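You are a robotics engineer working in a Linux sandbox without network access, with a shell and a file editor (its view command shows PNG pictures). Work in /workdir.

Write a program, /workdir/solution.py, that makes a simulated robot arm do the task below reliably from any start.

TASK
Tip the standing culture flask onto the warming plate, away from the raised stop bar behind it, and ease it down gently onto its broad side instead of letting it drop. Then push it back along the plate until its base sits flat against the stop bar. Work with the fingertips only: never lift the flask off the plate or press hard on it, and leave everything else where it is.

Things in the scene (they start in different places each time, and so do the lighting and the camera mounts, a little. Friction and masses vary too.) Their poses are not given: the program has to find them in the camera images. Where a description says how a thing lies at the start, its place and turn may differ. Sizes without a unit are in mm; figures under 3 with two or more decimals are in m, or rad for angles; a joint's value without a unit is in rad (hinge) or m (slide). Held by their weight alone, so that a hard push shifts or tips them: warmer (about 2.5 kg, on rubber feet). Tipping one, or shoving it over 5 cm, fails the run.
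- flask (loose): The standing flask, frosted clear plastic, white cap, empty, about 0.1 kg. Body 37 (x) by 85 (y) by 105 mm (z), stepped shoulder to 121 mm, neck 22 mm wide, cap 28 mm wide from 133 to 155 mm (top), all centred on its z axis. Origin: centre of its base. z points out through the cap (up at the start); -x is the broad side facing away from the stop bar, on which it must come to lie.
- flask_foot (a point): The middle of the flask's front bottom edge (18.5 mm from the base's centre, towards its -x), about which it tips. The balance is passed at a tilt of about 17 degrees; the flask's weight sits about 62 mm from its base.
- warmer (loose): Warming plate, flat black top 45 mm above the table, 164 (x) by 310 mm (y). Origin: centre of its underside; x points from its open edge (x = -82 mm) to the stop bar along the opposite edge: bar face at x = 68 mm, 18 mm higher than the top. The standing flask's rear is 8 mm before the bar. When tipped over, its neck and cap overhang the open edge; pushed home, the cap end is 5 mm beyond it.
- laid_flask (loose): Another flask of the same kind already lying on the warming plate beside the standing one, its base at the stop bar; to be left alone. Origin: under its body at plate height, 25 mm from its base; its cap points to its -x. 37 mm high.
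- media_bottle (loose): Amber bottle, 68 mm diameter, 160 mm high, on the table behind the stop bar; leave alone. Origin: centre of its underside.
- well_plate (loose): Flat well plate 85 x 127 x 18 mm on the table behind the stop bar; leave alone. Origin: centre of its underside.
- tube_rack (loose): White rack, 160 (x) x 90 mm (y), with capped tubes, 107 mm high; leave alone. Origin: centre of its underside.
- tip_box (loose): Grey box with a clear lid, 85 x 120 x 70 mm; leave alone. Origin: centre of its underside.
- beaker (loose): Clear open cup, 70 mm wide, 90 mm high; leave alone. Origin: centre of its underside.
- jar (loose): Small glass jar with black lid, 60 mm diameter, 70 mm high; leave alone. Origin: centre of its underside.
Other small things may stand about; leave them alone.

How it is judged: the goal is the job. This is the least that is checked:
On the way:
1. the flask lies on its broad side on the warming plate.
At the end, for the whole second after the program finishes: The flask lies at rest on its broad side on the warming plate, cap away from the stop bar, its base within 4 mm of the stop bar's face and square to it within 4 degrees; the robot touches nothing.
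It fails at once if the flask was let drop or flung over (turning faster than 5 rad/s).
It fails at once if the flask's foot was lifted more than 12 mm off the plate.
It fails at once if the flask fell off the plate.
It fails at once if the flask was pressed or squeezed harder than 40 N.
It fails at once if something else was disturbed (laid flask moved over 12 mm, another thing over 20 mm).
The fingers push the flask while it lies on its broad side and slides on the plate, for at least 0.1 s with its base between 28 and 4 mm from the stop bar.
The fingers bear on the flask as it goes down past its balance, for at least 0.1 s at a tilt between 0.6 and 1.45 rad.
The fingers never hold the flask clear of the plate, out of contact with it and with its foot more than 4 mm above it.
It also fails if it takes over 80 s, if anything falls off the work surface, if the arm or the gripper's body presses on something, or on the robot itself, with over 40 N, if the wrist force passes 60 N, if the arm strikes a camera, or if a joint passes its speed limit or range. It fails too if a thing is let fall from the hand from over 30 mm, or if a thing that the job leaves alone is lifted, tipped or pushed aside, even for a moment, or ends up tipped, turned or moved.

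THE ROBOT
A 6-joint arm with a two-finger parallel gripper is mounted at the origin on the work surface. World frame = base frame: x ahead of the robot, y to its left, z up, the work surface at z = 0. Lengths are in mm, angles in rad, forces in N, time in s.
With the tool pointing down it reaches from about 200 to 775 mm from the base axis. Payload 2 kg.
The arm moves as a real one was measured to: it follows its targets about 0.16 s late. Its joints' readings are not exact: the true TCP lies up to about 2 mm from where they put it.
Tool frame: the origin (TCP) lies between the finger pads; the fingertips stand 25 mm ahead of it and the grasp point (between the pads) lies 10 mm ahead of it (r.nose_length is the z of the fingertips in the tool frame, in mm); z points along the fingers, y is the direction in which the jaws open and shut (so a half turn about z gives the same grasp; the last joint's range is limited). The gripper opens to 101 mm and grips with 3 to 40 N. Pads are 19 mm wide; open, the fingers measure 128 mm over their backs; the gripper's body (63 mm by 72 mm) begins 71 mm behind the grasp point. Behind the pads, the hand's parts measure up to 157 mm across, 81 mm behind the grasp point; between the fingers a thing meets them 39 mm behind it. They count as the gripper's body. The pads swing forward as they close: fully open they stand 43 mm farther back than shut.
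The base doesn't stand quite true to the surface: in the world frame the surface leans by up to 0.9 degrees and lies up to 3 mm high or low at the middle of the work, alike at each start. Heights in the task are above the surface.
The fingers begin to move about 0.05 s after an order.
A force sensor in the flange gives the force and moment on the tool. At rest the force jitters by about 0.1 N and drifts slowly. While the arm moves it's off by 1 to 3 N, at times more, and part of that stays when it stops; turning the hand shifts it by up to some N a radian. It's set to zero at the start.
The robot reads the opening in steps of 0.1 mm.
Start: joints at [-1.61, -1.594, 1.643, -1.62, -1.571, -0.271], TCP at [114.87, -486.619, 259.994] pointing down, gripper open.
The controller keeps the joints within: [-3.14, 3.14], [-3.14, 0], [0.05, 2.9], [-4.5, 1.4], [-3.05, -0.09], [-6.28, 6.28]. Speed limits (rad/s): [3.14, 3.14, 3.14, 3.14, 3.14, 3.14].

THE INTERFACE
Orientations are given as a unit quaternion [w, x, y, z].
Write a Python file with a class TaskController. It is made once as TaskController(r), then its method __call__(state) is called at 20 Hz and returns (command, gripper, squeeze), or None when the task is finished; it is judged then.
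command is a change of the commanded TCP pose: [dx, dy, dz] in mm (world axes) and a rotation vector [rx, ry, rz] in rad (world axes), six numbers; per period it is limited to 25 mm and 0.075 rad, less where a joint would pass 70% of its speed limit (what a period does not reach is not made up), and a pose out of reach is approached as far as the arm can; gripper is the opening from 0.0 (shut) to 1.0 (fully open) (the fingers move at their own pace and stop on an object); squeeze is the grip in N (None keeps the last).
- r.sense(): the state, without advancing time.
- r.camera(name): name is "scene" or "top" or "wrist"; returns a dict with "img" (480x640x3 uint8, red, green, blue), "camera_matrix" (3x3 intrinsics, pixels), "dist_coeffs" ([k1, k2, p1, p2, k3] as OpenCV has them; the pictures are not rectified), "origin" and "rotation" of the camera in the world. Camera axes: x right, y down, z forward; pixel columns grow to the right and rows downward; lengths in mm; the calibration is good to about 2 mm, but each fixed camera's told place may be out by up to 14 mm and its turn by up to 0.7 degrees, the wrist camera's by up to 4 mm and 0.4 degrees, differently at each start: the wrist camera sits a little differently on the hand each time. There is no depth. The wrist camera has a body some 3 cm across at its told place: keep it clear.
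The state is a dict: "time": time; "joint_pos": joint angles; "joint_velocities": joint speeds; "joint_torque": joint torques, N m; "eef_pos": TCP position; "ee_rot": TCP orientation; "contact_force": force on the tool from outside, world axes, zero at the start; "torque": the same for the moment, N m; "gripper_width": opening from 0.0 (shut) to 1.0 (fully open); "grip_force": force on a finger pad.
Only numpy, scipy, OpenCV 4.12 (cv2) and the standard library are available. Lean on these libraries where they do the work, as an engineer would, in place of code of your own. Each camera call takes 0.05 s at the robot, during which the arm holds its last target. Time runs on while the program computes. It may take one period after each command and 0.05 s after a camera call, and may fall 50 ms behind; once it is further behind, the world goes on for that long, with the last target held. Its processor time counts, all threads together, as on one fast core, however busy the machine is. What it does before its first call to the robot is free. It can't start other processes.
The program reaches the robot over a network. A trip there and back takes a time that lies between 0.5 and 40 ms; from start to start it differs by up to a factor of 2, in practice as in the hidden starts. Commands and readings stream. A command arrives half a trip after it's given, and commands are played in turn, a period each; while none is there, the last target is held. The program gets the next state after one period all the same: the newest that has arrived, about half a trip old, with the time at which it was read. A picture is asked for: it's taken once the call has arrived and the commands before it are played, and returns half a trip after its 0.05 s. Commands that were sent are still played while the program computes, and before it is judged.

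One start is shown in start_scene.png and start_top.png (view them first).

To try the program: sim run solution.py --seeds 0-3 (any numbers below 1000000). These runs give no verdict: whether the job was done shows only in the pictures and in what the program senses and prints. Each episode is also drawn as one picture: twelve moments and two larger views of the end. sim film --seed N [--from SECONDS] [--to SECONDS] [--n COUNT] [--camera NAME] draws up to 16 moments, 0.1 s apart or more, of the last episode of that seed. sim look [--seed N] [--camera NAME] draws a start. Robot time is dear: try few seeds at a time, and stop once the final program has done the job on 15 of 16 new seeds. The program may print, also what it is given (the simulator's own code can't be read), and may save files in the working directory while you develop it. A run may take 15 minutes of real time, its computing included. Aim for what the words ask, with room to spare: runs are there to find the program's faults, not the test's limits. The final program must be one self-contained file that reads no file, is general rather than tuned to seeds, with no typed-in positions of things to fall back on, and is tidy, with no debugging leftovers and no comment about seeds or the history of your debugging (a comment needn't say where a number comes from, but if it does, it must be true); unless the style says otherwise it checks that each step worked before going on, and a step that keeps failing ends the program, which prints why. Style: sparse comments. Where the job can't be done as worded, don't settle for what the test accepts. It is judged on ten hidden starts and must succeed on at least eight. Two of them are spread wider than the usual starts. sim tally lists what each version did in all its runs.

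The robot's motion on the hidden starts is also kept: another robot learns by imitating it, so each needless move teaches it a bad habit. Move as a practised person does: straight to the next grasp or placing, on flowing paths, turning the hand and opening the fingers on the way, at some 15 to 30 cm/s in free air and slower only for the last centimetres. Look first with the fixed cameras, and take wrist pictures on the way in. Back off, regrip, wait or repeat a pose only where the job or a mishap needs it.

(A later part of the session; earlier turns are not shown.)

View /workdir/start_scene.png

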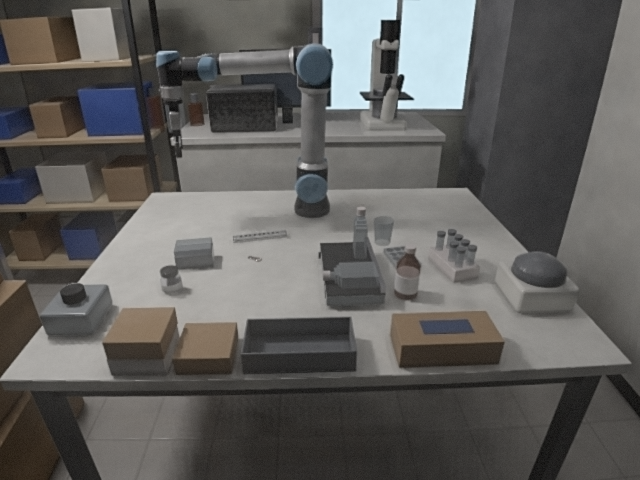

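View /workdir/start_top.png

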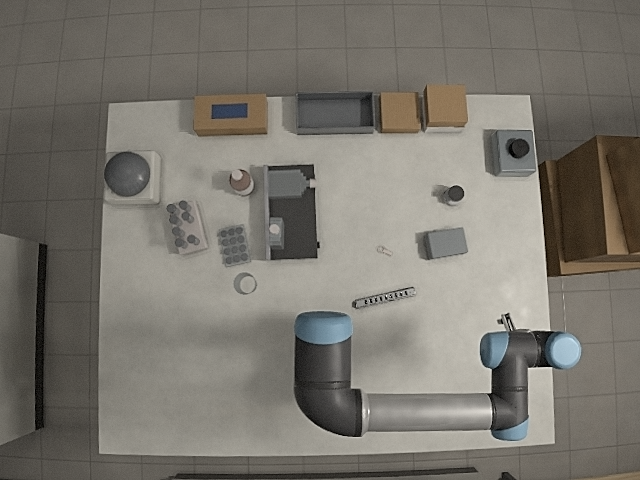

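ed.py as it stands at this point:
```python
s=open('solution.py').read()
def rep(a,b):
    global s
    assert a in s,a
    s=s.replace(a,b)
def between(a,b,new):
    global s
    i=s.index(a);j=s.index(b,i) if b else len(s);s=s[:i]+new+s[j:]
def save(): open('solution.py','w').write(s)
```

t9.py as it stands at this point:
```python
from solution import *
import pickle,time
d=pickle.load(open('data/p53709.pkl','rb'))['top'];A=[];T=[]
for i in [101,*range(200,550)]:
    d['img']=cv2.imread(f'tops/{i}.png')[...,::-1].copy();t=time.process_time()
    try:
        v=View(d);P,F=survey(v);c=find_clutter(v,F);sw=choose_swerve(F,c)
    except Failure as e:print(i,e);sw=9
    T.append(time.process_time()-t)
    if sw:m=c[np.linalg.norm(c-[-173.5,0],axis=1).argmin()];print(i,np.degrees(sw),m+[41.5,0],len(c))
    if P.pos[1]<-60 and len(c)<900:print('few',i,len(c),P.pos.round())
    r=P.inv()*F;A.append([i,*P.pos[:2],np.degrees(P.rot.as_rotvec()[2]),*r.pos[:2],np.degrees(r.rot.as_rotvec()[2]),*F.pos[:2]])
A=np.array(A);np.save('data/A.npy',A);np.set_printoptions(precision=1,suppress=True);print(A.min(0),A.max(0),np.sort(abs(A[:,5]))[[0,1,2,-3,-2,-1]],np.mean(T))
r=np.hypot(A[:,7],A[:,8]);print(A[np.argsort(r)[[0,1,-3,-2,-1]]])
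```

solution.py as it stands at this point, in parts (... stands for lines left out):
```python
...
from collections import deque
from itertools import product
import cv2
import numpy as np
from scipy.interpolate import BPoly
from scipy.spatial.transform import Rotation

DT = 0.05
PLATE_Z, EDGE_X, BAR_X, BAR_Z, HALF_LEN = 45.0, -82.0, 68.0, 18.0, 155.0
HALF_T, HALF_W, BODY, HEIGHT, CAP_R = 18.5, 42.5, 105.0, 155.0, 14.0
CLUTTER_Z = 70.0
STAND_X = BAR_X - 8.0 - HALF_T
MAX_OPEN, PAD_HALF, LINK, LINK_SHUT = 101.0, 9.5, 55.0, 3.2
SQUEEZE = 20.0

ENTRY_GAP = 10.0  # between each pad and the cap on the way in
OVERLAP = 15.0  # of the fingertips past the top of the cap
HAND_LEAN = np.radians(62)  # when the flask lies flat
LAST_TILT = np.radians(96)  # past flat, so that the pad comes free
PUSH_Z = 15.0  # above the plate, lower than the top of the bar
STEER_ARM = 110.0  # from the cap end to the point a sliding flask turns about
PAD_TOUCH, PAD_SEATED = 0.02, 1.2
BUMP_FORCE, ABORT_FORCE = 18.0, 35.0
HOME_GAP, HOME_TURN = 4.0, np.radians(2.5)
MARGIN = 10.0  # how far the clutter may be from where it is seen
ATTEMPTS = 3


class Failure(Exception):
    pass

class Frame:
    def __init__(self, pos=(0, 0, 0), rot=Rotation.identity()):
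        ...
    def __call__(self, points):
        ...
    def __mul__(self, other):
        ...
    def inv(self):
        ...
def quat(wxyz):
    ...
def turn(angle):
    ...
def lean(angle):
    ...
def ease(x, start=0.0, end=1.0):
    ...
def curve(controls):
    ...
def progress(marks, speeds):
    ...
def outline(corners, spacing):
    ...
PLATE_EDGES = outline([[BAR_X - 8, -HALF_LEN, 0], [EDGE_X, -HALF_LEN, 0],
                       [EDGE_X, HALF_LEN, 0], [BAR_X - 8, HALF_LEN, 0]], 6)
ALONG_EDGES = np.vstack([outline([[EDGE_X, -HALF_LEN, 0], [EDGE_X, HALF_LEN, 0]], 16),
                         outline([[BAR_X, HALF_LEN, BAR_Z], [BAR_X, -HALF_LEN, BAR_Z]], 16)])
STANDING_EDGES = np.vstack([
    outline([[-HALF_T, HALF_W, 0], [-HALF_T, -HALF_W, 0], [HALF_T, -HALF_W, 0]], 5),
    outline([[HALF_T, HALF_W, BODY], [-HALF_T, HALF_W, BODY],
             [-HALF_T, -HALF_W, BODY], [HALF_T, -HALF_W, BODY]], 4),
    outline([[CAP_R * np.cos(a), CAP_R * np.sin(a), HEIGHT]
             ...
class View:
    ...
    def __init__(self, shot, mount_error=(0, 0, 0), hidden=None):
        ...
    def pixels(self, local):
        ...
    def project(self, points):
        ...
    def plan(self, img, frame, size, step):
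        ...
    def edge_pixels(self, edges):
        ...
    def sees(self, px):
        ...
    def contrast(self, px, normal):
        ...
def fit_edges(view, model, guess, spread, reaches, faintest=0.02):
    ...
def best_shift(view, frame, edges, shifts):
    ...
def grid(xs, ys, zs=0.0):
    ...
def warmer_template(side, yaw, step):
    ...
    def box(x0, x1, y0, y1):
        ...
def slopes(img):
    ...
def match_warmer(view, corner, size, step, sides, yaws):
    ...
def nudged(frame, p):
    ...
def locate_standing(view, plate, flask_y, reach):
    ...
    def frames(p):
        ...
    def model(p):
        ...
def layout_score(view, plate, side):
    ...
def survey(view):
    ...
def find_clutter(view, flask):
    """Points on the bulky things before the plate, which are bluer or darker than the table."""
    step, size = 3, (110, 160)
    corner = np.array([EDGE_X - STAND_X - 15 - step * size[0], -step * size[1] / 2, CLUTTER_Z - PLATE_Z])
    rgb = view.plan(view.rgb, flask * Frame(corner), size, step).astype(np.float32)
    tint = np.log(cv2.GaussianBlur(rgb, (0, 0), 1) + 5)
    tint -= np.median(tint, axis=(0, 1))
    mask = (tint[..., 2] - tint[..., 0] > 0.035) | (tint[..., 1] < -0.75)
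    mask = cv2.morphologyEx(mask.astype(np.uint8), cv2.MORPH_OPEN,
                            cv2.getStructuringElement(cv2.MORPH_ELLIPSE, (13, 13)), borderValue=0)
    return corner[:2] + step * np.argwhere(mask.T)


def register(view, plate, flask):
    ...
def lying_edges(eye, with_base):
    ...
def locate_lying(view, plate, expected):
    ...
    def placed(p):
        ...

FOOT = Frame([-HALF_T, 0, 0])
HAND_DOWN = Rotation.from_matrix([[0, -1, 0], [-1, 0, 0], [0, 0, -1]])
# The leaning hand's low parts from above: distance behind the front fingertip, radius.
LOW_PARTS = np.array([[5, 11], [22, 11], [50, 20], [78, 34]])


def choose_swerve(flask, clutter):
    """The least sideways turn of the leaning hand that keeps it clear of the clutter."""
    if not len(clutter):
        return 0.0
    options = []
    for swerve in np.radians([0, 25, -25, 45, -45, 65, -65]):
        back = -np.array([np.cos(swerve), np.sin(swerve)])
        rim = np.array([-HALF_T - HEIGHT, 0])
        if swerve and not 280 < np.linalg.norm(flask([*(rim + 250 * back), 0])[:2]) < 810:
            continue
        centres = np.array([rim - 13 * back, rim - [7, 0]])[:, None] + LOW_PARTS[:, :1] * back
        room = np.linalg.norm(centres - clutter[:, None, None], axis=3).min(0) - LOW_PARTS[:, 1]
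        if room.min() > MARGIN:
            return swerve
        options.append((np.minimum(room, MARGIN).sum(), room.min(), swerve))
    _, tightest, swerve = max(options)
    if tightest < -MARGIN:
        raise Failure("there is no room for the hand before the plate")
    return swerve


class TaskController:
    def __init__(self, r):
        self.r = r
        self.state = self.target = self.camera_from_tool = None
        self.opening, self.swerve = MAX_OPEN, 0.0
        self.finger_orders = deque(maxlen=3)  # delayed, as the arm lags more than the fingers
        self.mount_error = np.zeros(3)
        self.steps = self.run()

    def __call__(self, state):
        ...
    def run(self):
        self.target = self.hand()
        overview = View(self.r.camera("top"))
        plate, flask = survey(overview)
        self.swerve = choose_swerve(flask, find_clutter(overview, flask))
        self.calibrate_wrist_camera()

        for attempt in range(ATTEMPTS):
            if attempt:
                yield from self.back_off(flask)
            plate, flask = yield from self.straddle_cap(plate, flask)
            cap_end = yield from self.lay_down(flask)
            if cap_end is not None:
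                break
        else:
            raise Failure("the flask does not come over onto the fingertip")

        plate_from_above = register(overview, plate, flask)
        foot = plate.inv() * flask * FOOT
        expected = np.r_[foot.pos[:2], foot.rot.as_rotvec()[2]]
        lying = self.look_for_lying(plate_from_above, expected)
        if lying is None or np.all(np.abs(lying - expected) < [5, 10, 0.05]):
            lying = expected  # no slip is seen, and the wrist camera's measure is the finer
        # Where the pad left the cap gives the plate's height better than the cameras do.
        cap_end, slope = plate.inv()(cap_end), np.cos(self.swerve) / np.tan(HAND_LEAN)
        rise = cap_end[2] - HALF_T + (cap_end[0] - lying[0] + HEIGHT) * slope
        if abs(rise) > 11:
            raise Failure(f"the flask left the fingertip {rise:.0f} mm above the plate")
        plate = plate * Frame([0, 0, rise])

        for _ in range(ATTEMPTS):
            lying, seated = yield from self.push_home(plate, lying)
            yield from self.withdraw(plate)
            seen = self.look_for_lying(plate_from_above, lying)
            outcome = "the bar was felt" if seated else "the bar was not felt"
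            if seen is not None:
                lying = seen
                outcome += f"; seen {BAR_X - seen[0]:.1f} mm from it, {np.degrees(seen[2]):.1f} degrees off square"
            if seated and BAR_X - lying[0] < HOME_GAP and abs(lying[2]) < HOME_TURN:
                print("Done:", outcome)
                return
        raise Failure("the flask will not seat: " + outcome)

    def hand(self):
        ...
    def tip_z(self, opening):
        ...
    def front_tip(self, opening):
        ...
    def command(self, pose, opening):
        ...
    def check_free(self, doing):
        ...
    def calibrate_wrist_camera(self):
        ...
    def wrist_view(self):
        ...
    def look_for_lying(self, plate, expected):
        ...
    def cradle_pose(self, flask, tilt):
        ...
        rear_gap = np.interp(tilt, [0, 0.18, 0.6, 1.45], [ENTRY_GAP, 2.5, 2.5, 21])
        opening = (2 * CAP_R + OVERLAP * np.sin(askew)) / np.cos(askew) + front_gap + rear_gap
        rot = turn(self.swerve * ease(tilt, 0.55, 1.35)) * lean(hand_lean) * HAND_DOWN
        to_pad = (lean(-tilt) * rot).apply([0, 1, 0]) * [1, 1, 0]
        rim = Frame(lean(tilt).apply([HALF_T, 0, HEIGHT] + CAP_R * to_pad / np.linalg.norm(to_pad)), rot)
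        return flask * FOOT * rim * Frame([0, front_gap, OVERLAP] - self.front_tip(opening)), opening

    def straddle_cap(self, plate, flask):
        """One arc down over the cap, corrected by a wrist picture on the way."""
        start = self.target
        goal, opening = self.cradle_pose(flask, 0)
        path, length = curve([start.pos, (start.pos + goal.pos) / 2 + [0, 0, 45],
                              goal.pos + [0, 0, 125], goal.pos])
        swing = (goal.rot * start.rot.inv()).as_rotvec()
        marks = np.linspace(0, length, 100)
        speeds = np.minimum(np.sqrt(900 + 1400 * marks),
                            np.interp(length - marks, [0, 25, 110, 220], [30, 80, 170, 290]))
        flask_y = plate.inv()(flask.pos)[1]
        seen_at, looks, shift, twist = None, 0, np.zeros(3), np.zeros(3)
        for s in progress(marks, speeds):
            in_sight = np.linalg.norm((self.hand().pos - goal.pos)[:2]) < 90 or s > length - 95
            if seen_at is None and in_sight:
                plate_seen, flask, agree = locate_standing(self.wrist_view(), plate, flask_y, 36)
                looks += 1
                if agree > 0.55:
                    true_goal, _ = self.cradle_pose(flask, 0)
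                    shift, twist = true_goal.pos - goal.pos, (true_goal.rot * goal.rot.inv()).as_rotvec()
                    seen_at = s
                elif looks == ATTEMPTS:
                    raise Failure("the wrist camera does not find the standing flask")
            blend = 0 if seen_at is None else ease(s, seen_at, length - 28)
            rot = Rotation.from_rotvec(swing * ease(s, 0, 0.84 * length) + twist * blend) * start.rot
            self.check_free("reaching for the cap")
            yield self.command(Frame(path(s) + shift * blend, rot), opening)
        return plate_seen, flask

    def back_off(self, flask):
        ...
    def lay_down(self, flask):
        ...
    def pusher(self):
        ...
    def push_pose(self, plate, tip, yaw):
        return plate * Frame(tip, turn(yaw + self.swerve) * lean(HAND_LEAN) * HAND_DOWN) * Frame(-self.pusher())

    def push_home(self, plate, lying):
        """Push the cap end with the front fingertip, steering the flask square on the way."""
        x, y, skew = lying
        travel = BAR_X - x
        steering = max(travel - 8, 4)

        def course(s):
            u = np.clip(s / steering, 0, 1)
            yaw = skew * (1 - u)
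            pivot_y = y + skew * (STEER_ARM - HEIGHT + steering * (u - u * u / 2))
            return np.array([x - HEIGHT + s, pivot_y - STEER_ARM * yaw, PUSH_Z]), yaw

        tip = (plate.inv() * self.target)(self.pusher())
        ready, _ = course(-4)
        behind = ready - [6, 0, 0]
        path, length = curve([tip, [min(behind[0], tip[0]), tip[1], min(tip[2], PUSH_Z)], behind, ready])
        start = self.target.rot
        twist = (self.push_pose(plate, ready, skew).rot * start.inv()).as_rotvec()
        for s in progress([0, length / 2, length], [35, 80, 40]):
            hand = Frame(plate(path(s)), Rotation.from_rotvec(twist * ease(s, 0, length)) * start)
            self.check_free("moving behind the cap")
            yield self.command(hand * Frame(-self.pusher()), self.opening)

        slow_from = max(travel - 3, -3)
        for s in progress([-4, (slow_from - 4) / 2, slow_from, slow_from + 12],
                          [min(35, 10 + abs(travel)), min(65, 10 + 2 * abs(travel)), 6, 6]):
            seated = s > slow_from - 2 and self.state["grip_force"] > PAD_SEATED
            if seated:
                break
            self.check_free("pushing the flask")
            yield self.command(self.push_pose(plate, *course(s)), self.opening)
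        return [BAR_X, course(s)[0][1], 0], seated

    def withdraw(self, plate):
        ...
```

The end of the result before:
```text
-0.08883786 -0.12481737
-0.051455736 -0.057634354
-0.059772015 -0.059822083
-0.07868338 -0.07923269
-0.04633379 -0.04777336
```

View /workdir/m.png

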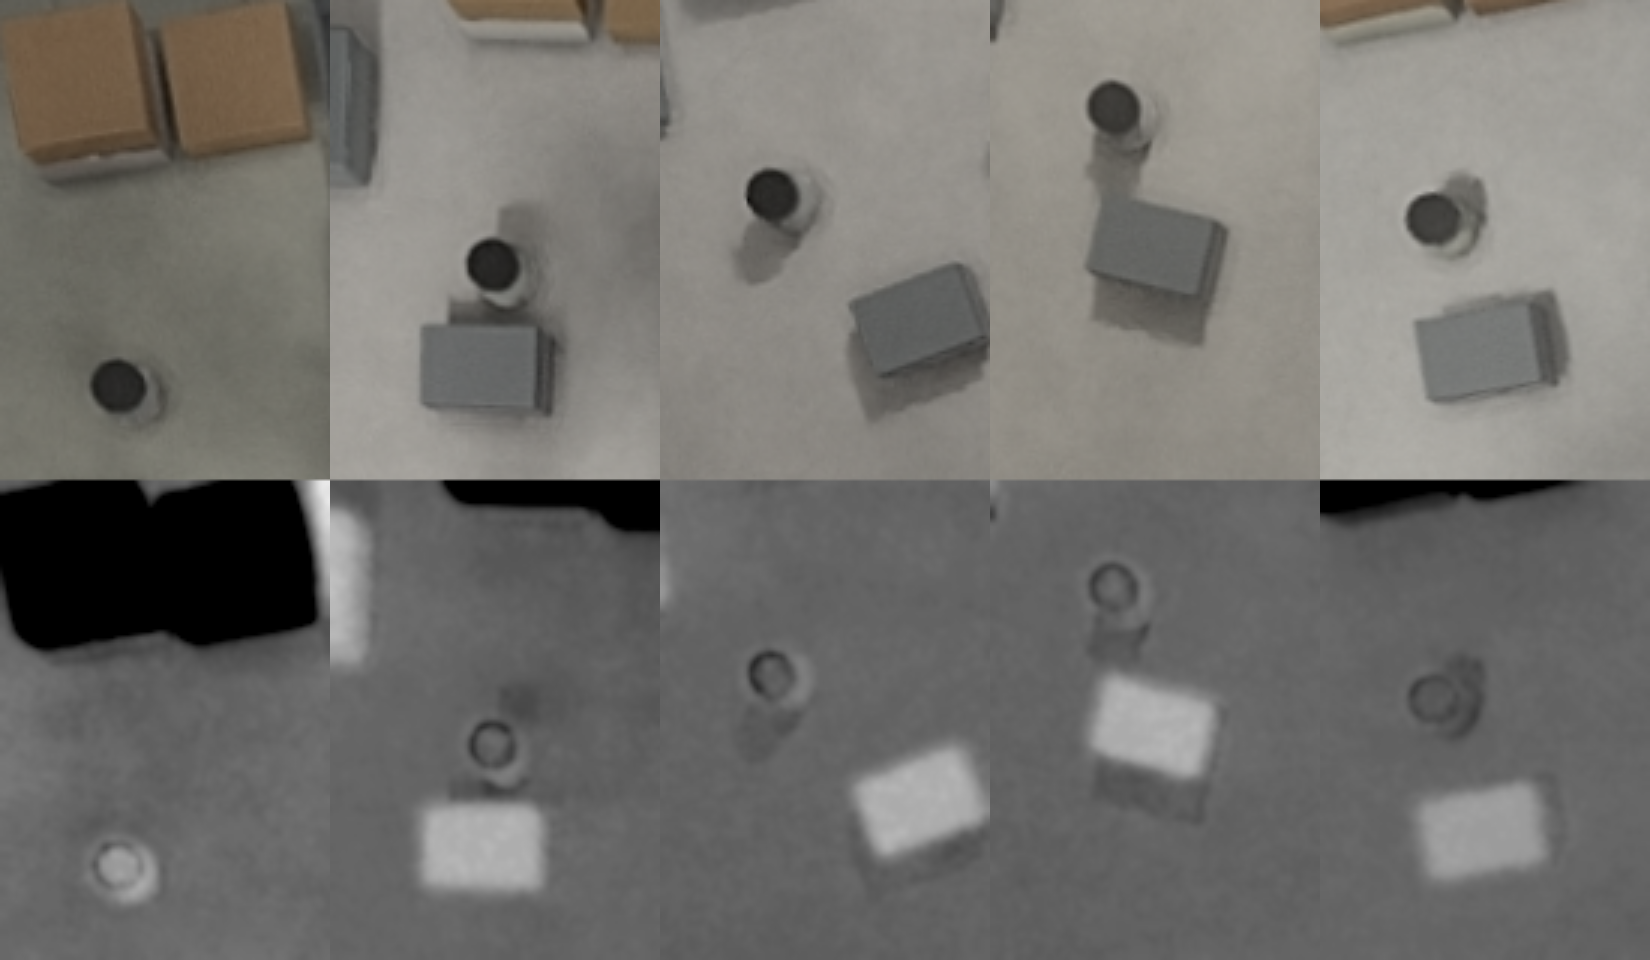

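```bash
cd /workdir; python3 - <<'E'
from ed import *
between('    tint = np.log','    mask = cv2.morph','''    red, green, blue = cv2.split(np.log(cv2.GaussianBlur(rgb, (0, 0), 1) + 5))
    tint = blue - red - np.median(blue - red)
    mask = (tint > 0.038) | (tint < -0.25) | (green < np.median(green) - 0.7)
''')
rep("which are bluer or darker than the table","told from the table by tint or darkness")
save()
E
OMP_NUM_THREADS=1 python3 t9.py | grep -v few | head -20; cat solution.py hook.py > dev.py; for s in 282 448 478 504; do sim run dev.py --seeds $s; done; sim tally
```

```text
101 45.0 [-145.   15.] 1381
263 45.0 [-199.   30.] 1384
282 25.0 [-151.   24.] 1220
301 25.0 [-211.   60.] 951
350 45.0 [-196.   33.] 1270
448 -45.0 [-241.   18.] 1408
466 45.0 [-235.    0.] 1242
478 65.0 [-208.    0.] 1090
[ 101.   425.8 -170.5   73.8   37.5  -87.8   -4.3  394.4 -135.1] [549.  644.6 213.4 104.8  46.8  91.    5.1 725.4 257.1] [62.9 63.1 63.8 89.7 89.9 91. ] 0.17947134622792021
[[253.  492.7 -86.9  94.   38.6  75.9  -1.9 414.3 -53.7]
 [408.  480.   -7.8  73.8  41.9  69.5   1.5 424.9  51.8]
 [338.  592.8 213.4  90.3  43.3 -79.5  -2.1 672.1 257. ]
 [228.  638.2  17.   82.7  41.2 -77.2   5.1 720.   48.2]
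 [239.  644.6  38.3  86.2  41.4 -78.2  -2.5 725.4  74.5]]
seed 282: ran (11.05 s, 0.12 s of it while the program computed)
  peaks (forces smoothed over 0.04 s; joint_speed as a share of its limit): {'wrist_N': 4.68, 'joint_speed': 0.24}
  printed:
    stand [ 504.7 -136.2   45.6] [96.4 -0.  -0.1] [42.1 68.9  0. ] -0.1 agree 0.62
    stand [ 504.7 -138.9   39.8] [96.5 -0.2  0.1] [41.8 67.7  0. ] 0.1 agree 0.77
    lying exp [23.3 67.7  0.1] got [22.3 69.8  0.4] agree 0.55
    push plate z 45.7
    lay pad: ..........00.....00000....000000000011111111111111111112122222
    overlap at landing 12.1 vz -30.0 touch x 20.3 seat x 64.2 slide N 0.3
    lying exp [68.  67.6  0. ] got [67.1 66.5  0.3] agree 0.67
    Done: the bar was felt; seen 0.9 mm from it, 0.3 degrees off square
    swerve 25 log 38049 mount [-0.4  2.1 -0.5] t 9.66
seed 282 drawn, picture: /workdir/pics/film_16_282.png
1 run
seed 448: ran (11.17 s, 0.12 s of it while the program computed)
  peaks (forces smoothed over 0.04 s; joint_speed as a share of its limit): {'wrist_N': 3.46, 'joint_speed': 0.28}
  printed:
    stand [ 508.3 -144.4   42.8] [87.8  0.1  0.2] [ 39.3 -68.4   0. ] 1.3 agree 0.62
    stand [ 504.9 -163.5   39.4] [88.2  0.   0.3] [ 41.9 -79.    0. ] 1.1 agree 0.9
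    lying exp [ 23.4 -79.4   1.1] got [ 22.8 -78.8  -0.9] agree 0.71
    push plate z 43.3
    lay pad: .........0111...000000...00000000000111111111111111111111111111
    overlap at landing 9.7 vz -31.0 touch x 18.1 seat x 60.8 slide N 0.22
    lying exp [ 68.  -79.9   0. ] got [ 67.1 -76.9  -1.3] agree 0.93
    Done: the bar was felt; seen 0.9 mm from it, -1.3 degrees off square
    swerve -45 log 70665 mount [-0.4 -2.2  0.4] t 9.78
seed 448 drawn, picture: /workdir/pics/film_17_448.png
1 run
seed 478: ran (11.12 s, 0.14 s of it while the program computed)
  peaks (forces smoothed over 0.04 s; joint_speed as a share of its limit): {'wrist_N': 4.29, 'joint_speed': 0.36}
  printed:
    stand [ 526.9 -128.7   45.9] [82.1  0.  -0.1] [41.7 68.2  0. ] 2.4 agree 0.75
    stand [ 526.4 -123.8   42.4] [82.4 -0.3  0.1] [41.8 67.6 -0. ] 3.3 agree 0.95
    lying exp [23.3 66.6  3.3] got [22.3 66.9  3.7] agree 0.6
    push plate z 46.5
    lay pad: .........0011...000000...00000000000111111111111111121111111111
    overlap at landing 9.5 vz -31.0 touch x 17.6 seat x 61.6 slide N 0.28
    lying exp [68. 65.  0.] got [67.1 66.3  1.2] agree 0.86
    Done: the bar was felt; seen 0.9 mm from it, 1.2 degrees off square
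    swerve 45 log 77238 mount [-2.4  2.2 -0.6] t 9.75
seed 478 drawn, picture: /workdir/pics/film_18_478.png
1 run
seed 504: ran (14.41 s, 0.13 s of it while the program computed)
  peaks (forces smoothed over 0.04 s; joint_speed as a share of its limit): {'wrist_N': 13.08, 'joint_speed': 0.3}
  printed:
    stand [ 598.  -100.4   46.5] [96.1 -0.2  0.1] [ 40.9 -66.3   0. ] 3.4 agree 0.52
    stand [ 592.8 -104.    41. ] [96.3 -0.2  0.3] [ 41.5 -65.3   0. ] 4.3 agree 0.86
    lying exp [ 23.  -66.7   4.3] got [ 22.8 -67.7   3.3] agree 0.87
    push plate z 46.7
    lay pad: .........0000.0.000000...0000000000000000000111111111111111112
    overlap at landing 14.0 vz -36.0 touch x 27.2 seat x 87.1 slide N 0.34
    lying exp [ 68.  -68.7   0. ] got [ 65.7 -64.3  -0.1] agree 0.89
    push plate z 46.7
    lay pad: .........0000.0.000000...0000000000000000000111111111111111112
    overlap at landing -28.6 vz -36.0 touch x 66.1 seat x 68.3 slide N 3.8
    lying exp [ 68.  -64.1   0. ] got [ 70.2 -63.9  -0. ] agree 0.91
    Done: the bar was felt; seen -2.2 mm from it, -0.0 degrees off square
    swerve 0 log 40825 mount [ 2.4 -3.4  0.9] t 13.03
seed 504 drawn, picture: /workdir/pics/film_19_504.png
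1 run
version 1, probe.py: 2 runs, on seeds 0-1; peak wrist force 0 N, highest fall 0 mm, largest shift of a thing to be left alone 0 mm
version 2, probe.py: 2 runs, on seeds 4,21; peak wrist force 2 N, highest fall 0 mm, largest shift of a thing to be left alone 0 mm
version 3, dev.py: 1 runs, on seeds 4; peak wrist force 11 N, highest fall 0 mm, largest shift of a thing to be left alone 0 mm
version 4, dev.py: 3 runs, on seeds 21,26,36; peak wrist force 8 N, highest fall 0 mm, largest shift of a thing to be left alone 0 mm
version 5, dev.py: 5 runs, on seeds 100-104; peak wrist force 44 N, highest fall 0 mm, largest shift of a thing to be left alone 1 mm
version 6, dev.py: 2 runs, on seeds 101,350; peak wrist force 4 N, highest fall 0 mm, largest shift of a thing to be left alone 3 mm
version 7, dev.py: 4 runs, on seeds 282,448,478,504; peak wrist force 13 N, highest fall 0 mm, largest shift of a thing to be left alone 2 mm
The program as it stands hasn't run.
```

```bash
cd /workdir; cat > t11.py <<'E'
from solution import *
import pickle
np.set_printoptions(precision=2,suppress=True,linewidth=200)
fr=lambda a:Frame(a[0],Rotation.from_rotvec(a[1]))
def stretch(pose,Lw=308):
    wrist=pose([0,0,-Lw])-[0,0,162.5]
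    across=turn(np.arctan2(wrist[1],wrist[0])-np.arcsin(133.3/np.hypot(*wrist[:2]))).apply([0,1,0])
    link=np.cross(pose.rot.apply([0,0,1]),across)
    return np.linalg.norm(wrist-133.3*across-99.7*link/np.linalg.norm(link))
for k in (40825,77238):
  L=pickle.load(open(f'data/r{k}.pkl','rb'))
  for st,t,o,n in L['st'][:190:10]:
    q=st['joint_pos'];print(n,q,round(np.sqrt(425**2+392.2**2+2*425*392.2*np.cos(q[2]))),round(stretch(Frame(st['eef_pos'],quat(st['ee_rot'])))),(t-st['eef_pos']).round())
for k in (38049,28255):
  L=pickle.load(open(f'data/r{k}.pkl','rb'));P=fr(L['plate']);i=[a[3] for a in L['st']].index('push_home')
  for st,t,o,n in L['st'][i-12:i+20:2]:print(k,n,round(st['time'],2),(P.inv()*Frame(st['eef_pos'],quat(st['ee_rot'])))([0,31,13.4]).round(),P.rot.inv().apply(st['contact_force']).round(1),round(st['grip_force'],2))
E
python3 t11.py; sim film --seed 282 --from 5.6 --to 7.6 --n 9 --camera wrist
```

View /workdir/pics/part_2_282.png

```text
straddle_cap [-1.61 -1.59  1.64 -1.62 -1.57 -0.27] 557 557 [1. 1. 0.]
straddle_cap [-1.55 -1.63  1.67 -1.61 -1.57 -0.23] 548 548 [43. 35.  3.]
straddle_cap [-1.28 -1.71  1.72 -1.58 -1.57 -0.25] 534 534 [48. 39.  4.]
straddle_cap [-0.96 -1.68  1.67 -1.56 -1.57 -0.42] 548 549 [48. 39.  3.]
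straddle_cap [-0.65 -1.55  1.54 -1.56 -1.57 -0.59] 588 589 [48. 39. -1.]
straddle_cap [-0.43 -1.37  1.36 -1.56 -1.57 -0.58] 637 637 [30. 24. -9.]
straddle_cap [-0.33 -1.25  1.28 -1.59 -1.57 -0.5 ] 656 657 [ 10.   9. -18.]
straddle_cap [-0.3  -1.21  1.31 -1.67 -1.57 -0.48] 648 648 [  1.   1. -10.]
lay_down [-0.31 -1.2   1.32 -1.69 -1.54 -0.5 ] 645 646 [  2. -11.   2.]
lay_down [-0.4  -1.14  1.23 -1.57 -1.44 -0.59] 669 669 [  3. -14.  -2.]
lay_down [-0.49 -1.05  1.11 -1.44 -1.33 -0.7 ] 695 695 [  3. -18.  -8.]
lay_down [-0.61 -0.86  0.89 -1.2  -1.19 -0.87] 737 737 [  3. -17. -19.]
lay_down [-0.69 -0.56  0.56 -0.86 -1.07 -1.07] 785 785 [  1.  -7. -21.]
lay_down [-0.73 -0.29  0.2  -0.56 -1.02 -1.19] 813 813 [ 0. -1. -7.]
push_home [-0.74 -0.19  0.05 -0.45 -1.   -1.23] 817 817 [  5. -13.   5.]
push_home [-0.75 -0.22  0.07 -0.44 -1.01 -1.24] 817 816 [13. -4.  6.]
push_home [-0.75 -0.42  0.46 -0.65 -0.98 -1.22] 795 795 [9. 3. 3.]
push_home [-0.75 -0.55  0.73 -0.8  -0.94 -1.18] 764 764 [13. -6.  3.]
push_home [-0.74 -0.57  0.76 -0.81 -0.94 -1.18] 760 759 [14. -9.  3.]
straddle_cap [-1.61 -1.59  1.64 -1.62 -1.57 -0.27] 557 557 [1. 1. 0.]
straddle_cap [-1.56 -1.65  1.69 -1.61 -1.57 -0.24] 544 544 [36. 42.  4.]
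straddle_cap [-1.31 -1.79  1.78 -1.56 -1.57 -0.35] 516 516 [40. 47.  5.]
straddle_cap [-0.98 -1.83  1.78 -1.52 -1.57 -0.55] 514 514 [39. 47.  1.]
straddle_cap [-0.66 -1.76  1.74 -1.55 -1.57 -0.54] 526 526 [24. 29. -9.]
straddle_cap [-0.5  -1.69  1.76 -1.64 -1.57 -0.41] 521 521 [  9.  12. -18.]
straddle_cap [-0.45 -1.66  1.83 -1.74 -1.57 -0.38] 500 500 [  1.   1. -10.]
lay_down [-0.49 -1.65  1.84 -1.76 -1.54 -0.41] 494 494 [ -1. -12.   2.]
lay_down [-0.62 -1.62  1.8  -1.67 -1.42 -0.56] 508 508 [ -1. -14.  -3.]
lay_down [-0.76 -1.54  1.75 -1.57 -1.32 -0.71] 524 524 [ -1. -19.  -9.]
lay_down [-0.86 -1.29  1.55 -1.33 -1.28 -1.09] 584 584 [ -3. -18. -19.]
lay_down [-0.79 -0.9   1.17 -0.98 -1.48 -1.5 ] 682 682 [ -2.  -7. -19.]
lay_down [-0.79 -0.72  1.02 -0.84 -1.51 -1.54] 712 712 [ 0. -1. -7.]
push_home [-0.8  -0.67  0.98 -0.81 -1.51 -1.55] 721 721 [ -2. -11.   3.]
push_home [-0.82 -0.66  0.92 -0.75 -1.53 -1.55] 733 732 [0. 6. 4.]
push_home [-0.81 -0.7   0.99 -0.78 -1.5  -1.54] 720 720 [-1. 13.  0.]
push_home [-0.8  -0.75  1.08 -0.82 -1.46 -1.52] 702 702 [0. 4. 0.]
push_home [-0.79 -0.76  1.09 -0.83 -1.46 -1.52] 699 699 [0. 1. 0.]
withdraw [-0.79 -0.76  1.09 -0.82 -1.46 -1.52] 699 699 [ -2. -15.   5.]
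38049 lay_down 5.83 [-118.   67.   27.] [ 1.7 -6.8 -4.5] 0.19
38049 lay_down 5.93 [-119.   68.   18.] [ 2.9 -6.7 -3.8] 0.2
38049 lay_down 6.03 [-120.   68.   11.] [ 3.5 -6.6 -3.9] 0.2
38049 lay_down 6.13 [-120.   69.    6.] [ 3.1 -6.4 -3.6] 0.19
38049 lay_down 6.23 [-120.   69.    2.] [ 2.6 -7.1 -3.6] 0.2
38049 lay_down 6.33 [-120.   69.   -2.] [ 3.  -7.4 -3.7] 0.2
38049 push_home 6.43 [-120.   70.   -5.] [ 2.6 -6.9 -2.9] 0.0
38049 push_home 6.61 [-120.   70.   -9.] [ 2.9 -6.7 -2.9] 0.0
38049 push_home 6.71 [-122.   70.   -9.] [ 3.1 -7.2 -2.7] 0.0
38049 push_home 6.81 [-126.   70.   -9.] [ 2.8 -6.  -3. ] 0.0
38049 push_home 6.91 [-131.   70.   -8.] [ 3.5 -6.5 -3.5] 0.0
38049 push_home 7.01 [-136.   71.   -4.] [ 3.6 -7.2 -3.9] 0.0
38049 push_home 7.11 [-140.   72.    1.] [ 3.3 -6.6 -2.8] 0.0
38049 push_home 7.21 [-142.   74.    7.] [ 2.9 -7.  -3.1] 0.0
38049 push_home 7.31 [-142.   75.   11.] [ 2.6 -7.  -2.9] 0.0
38049 push_home 7.41 [-140.   76.   14.] [ 3.1 -6.8 -3.2] 0.0
28255 lay_down 5.91 [-119.   72.   30.] [-5.9  2.3 -0.1] 0.18
28255 lay_down 6.01 [-121.   73.   21.] [-5.7  3.3 -0.2] 0.19
28255 lay_down 6.11 [-121.   75.   14.] [-5.8  3.  -0. ] 0.19
28255 lay_down 6.21 [-122.   75.    8.] [-5.7  2.2 -0.7] 0.2
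28255 lay_down 6.31 [-122.   76.    4.] [-5.3  2.1 -0.8] 0.2
28255 lay_down 6.41 [-122.   76.    0.] [-5.7  1.7  0.1] 0.2
28255 push_home 6.51 [-122.   76.   -3.] [-6.1  2.8  0.4] 0.0
28255 push_home 6.68 [-122.   77.   -7.] [-5.5  2.6  0.6] 0.0
28255 push_home 6.78 [-124.   77.   -7.] [-5.2  2.  -0. ] 0.0
28255 push_home 6.88 [-128.   77.   -7.] [-5.4  3.1  0.2] 0.0
28255 push_home 6.98 [-133.   77.   -6.] [-4.8  2.8 -0.2] 0.0
28255 push_home 7.08 [-138.   78.   -3.] [-5.3  2.5 -0.4] 0.18
28255 push_home 7.18 [-143.   78.    3.] [-5.6  2.5  0.1] 0.18
28255 push_home 7.28 [-144.   79.    8.] [-5.6  3.2  0. ] 0.0
28255 push_home 7.38 [-143.   79.   13.] [-6.1  3.3  0. ] 0.01
28255 push_home 7.48 [-141.   79.   14.] [-5.8  2.7 -0.5] 0.0
picture: /workdir/pics/part_2_282.png
```

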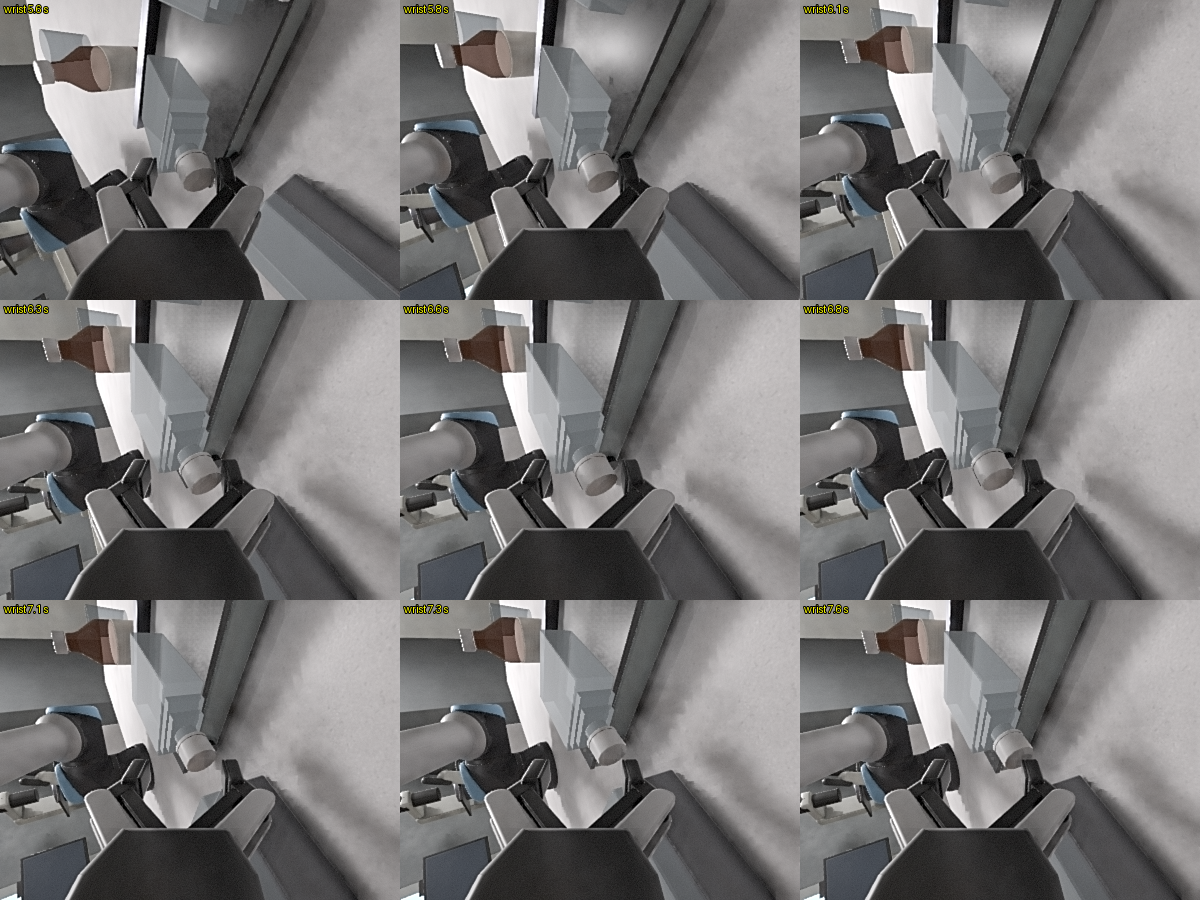

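```bash
cd /workdir; python3 - <<'E'
from ed import *
between('def choose_swerve','class TaskController','''def stretch(hand):
    """The distance that upper arm and forearm must span for a hand pose."""
    wrist = hand([0, 0, -WRIST_TO_TCP]) - [0, 0, SHOULDER_Z]
    heading = np.arctan2(wrist[1], wrist[0]) - np.arcsin(min(1, WRIST_OFFSET / np.hypot(*wrist[:2])))
    across = turn(heading).apply([0, 1, 0])
    link = np.cross(hand.rot.apply([0, 0, 1]), across)
    return np.linalg.norm(wrist - WRIST_OFFSET * across - WRIST_LINK * link / np.linalg.norm(link))


def room_for_hand(clutter, swerve):
    """Clearances of the hand's low parts, under the lying flask's cap and behind it."""
    c, s = np.cos(swerve), np.sin(swerve)
    tips = np.array([[OVERLAP * c, OVERLAP * s], [-7, 0] + PAD_HALF * np.sign(s) * np.array([-s, c])])
    centres = tips[:, None] - [HALF_T + HEIGHT, 0] - LOW_PARTS[:, :1] * [c, s]
    return np.linalg.norm(centres - clutter[:, None, None], axis=3).min(0, initial=np.inf) - LOW_PARTS[:, 1]


''')
rep("SQUEEZE = 20.0","SHOULDER_Z, WRIST_OFFSET, WRIST_LINK, WRIST_TO_TCP, MAX_STRETCH = 162.5, 133.3, 99.7, 308.0, 800.0\nSQUEEZE = 20.0")
rep("        self.swerve = choose_swerve(flask, find_clutter(overview, flask))\n","        clutter = find_clutter(overview, flask)\n")
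rep("            cap_end = yield","            self.choose_swerve(flask, clutter)\n            cap_end = yield")
rep("self.opening, self.swerve = MAX_OPEN, 0.0","self.opening, self.swerve, self.dodge = MAX_OPEN, 0.0, 0.0")
rep("    def straddle_cap",'''    def choose_swerve(self, flask, clutter):
        """The least sideways turn of the leaning hand that is in reach and clear of the clutter."""
        options = []
        for self.swerve in np.radians(np.arange(-60, 61, 15)):
            if stretch(self.cradle_pose(flask * Frame([-25, 0, 0]), LAST_TILT)[0]) < MAX_STRETCH:
                room = np.minimum(room_for_hand(clutter, self.swerve), MARGIN)
                options.append((room.sum(), -abs(self.swerve), room.min(), self.swerve))
        if not options:
            raise Failure("the lying flask would be out of reach")
        *_, tightest, self.swerve = max(options)
        if tightest < -MARGIN:
            raise Failure("there is no room for the hand before the plate")
        self.dodge = -np.sign(self.swerve) * min((MARGIN - tightest) / 2, 5)

    def straddle_cap''')
rep("        return plate * Frame(tip, turn(yaw + self.swerve) * lean(HAND_LEAN) * HAND_DOWN) * Frame(-self.pusher())","        rot = turn(yaw + self.swerve) * lean(HAND_LEAN) * HAND_DOWN\n        return plate * Frame(tip, rot) * Frame(-self.pusher())")
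rep("pivot_y - STEER_ARM * yaw, PUSH_Z","pivot_y - STEER_ARM * yaw + self.dodge, PUSH_Z")
rep("course(s)[0][1], 0]","course(s)[0][1] - self.dodge, 0]")
rep("MARGIN = 10.0","MARGIN = 12.0")
save()
E
sed -i 's/sw=choose_swerve(F,c)/tc=TaskController(type("R",(),{"nose_length":25}));tc.choose_swerve(F,c);sw=tc.swerve/; s/    if sw:m=.*/    if sw:print(i,round(np.degrees(sw)),round(tc.dodge),end="; ")/; /few/d' t9.py; OMP_NUM_THREADS=1 python3 t9.py; cat solution.py hook.py > dev.py; for s in 101 504 239; do sim run dev.py --seeds $s; done; sim tally | tail -2
```

```text
101 60 -5; 237 -15 0; 240 -15 0; 263 45 0; 265 -15 0; 278 -15 0; 282 60 0; 301 30 0; 328 -15 0; 329 -15 0; 350 60 0; 368 -15 0; 440 30 0; 448 -60 0; 463 -30 0; 466 45 0; 478 60 0; 504 -15 0; 515 -15 0; 526 -15 0; [ 101.   425.8 -170.5   73.8   37.5  -87.8   -4.3  394.4 -135.1] [549.  644.6 213.4 104.8  46.8  91.    5.1 725.4 257.1] [62.9 63.1 63.8 89.7 89.9 91. ] 0.18059397772649566
[[253.  492.7 -86.9  94.   38.6  75.9  -1.9 414.3 -53.7]
 [408.  480.   -7.8  73.8  41.9  69.5   1.5 424.9  51.8]
 [338.  592.8 213.4  90.3  43.3 -79.5  -2.1 672.1 257. ]
 [228.  638.2  17.   82.7  41.2 -77.2   5.1 720.   48.2]
 [239.  644.6  38.3  86.2  41.4 -78.2  -2.5 725.4  74.5]]
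seed 101: ran (11.32 s, 0.14 s of it while the program computed)
  peaks (forces smoothed over 0.04 s; joint_speed as a share of its limit): {'wrist_N': 4.45, 'joint_speed': 0.36}
  printed:
    stand [ 491.8 -107.6   44.2] [92.7  0.1  0. ] [40.7 71.6  0. ] -0.9 agree 0.56
    stand [ 487.8 -103.1   40.4] [93.2 -0.1  0.2] [42.1 69.4  0. ] -1.2 agree 0.84
    lying exp [23.6 69.7 -1.2] got [22.  71.6 -0.6] agree 0.47
    push plate z 44.7
    lay pad: .........20......0000.....0000000000001111111111111111111111111
    overlap at landing 5.7 vz -30.0 touch x 17.2 seat x 59.9 slide N 0.36
    lying exp [68.  70.3  0. ] got [67.  72.6  1.3] agree 0.53
    Done: the bar was felt
    swerve 60 log 28255 mount [-0.9 -3.   0.5] t 9.93
seed 101 drawn, picture: /workdir/pics/film_20_101.png
1 run
seed 504: ran (11.58 s, 0.13 s of it while the program computed)
  peaks (forces smoothed over 0.04 s; joint_speed as a share of its limit): {'wrist_N': 4.61, 'joint_speed': 0.21}
  printed:
    stand [ 598.  -100.4   46.5] [96.1 -0.2  0.1] [ 40.9 -66.3   0. ] 3.4 agree 0.52
    stand [ 592.8 -104.    41. ] [96.3 -0.2  0.3] [ 41.5 -65.3   0. ] 4.3 agree 0.86
    lying exp [ 23.  -66.7   4.3] got [ 22.9 -67.    3.4] agree 0.82
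    push plate z 46.8
    lay pad: .........0000.0.000000...0000000000000000000111111111111111111
    overlap at landing 13.4 vz -31.0 touch x 22.6 seat x 65.2 slide N 0.16
    lying exp [ 68.  -68.7   0. ] got [ 66.7 -63.5   0.7] agree 0.95
    Done: the bar was felt; seen 1.3 mm from it, 0.7 degrees off square
    swerve -15 log 40825 mount [ 2.4 -3.4  0.9] t 10.21
seed 504 drawn, picture: /workdir/pics/film_21_504.png
1 run
seed 239: ran (12.12 s, 0.12 s of it while the program computed)
  peaks (forces smoothed over 0.04 s; joint_speed as a share of its limit): {'wrist_N': 4.2, 'joint_speed': 0.22}
  printed:
    stand [630.1  42.2  46.3] [86.6 -0.1  0.1] [ 40.9 -80.5  -0. ] -2.6 agree 0.61
    stand [619.2  58.6  42.4] [88.  -0.2  0.2] [ 41.9 -81.    0. ] -3.7 agree 0.9
    lying exp [ 23.4 -79.8  -3.7] got [ 22.8 -85.3  -4.6] agree 0.73
    push plate z 46.9
    lay pad: .........10.......0000....0000000000000011111111111111111111111
    overlap at landing 13.6 vz -30.0 touch x 24.4 seat x 68.4 slide N 0.29
    lying exp [ 68.  -78.1   0. ] got [ 67.2 -79.2  -1.3] agree 0.79
    Done: the bar was felt; seen 0.8 mm from it, -1.3 degrees off square
    swerve 0 log 92623 mount [-0.2 -3.8  0.8] t 10.73
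seed 239 drawn, picture: /workdir/pics/film_22_239.png
1 run
version 8, dev.py: 3 runs, on seeds 101,239,504; peak wrist force 5 N, highest fall 0 mm, largest shift of a thing to be left alone 0 mm
The program as it stands hasn't run.
```

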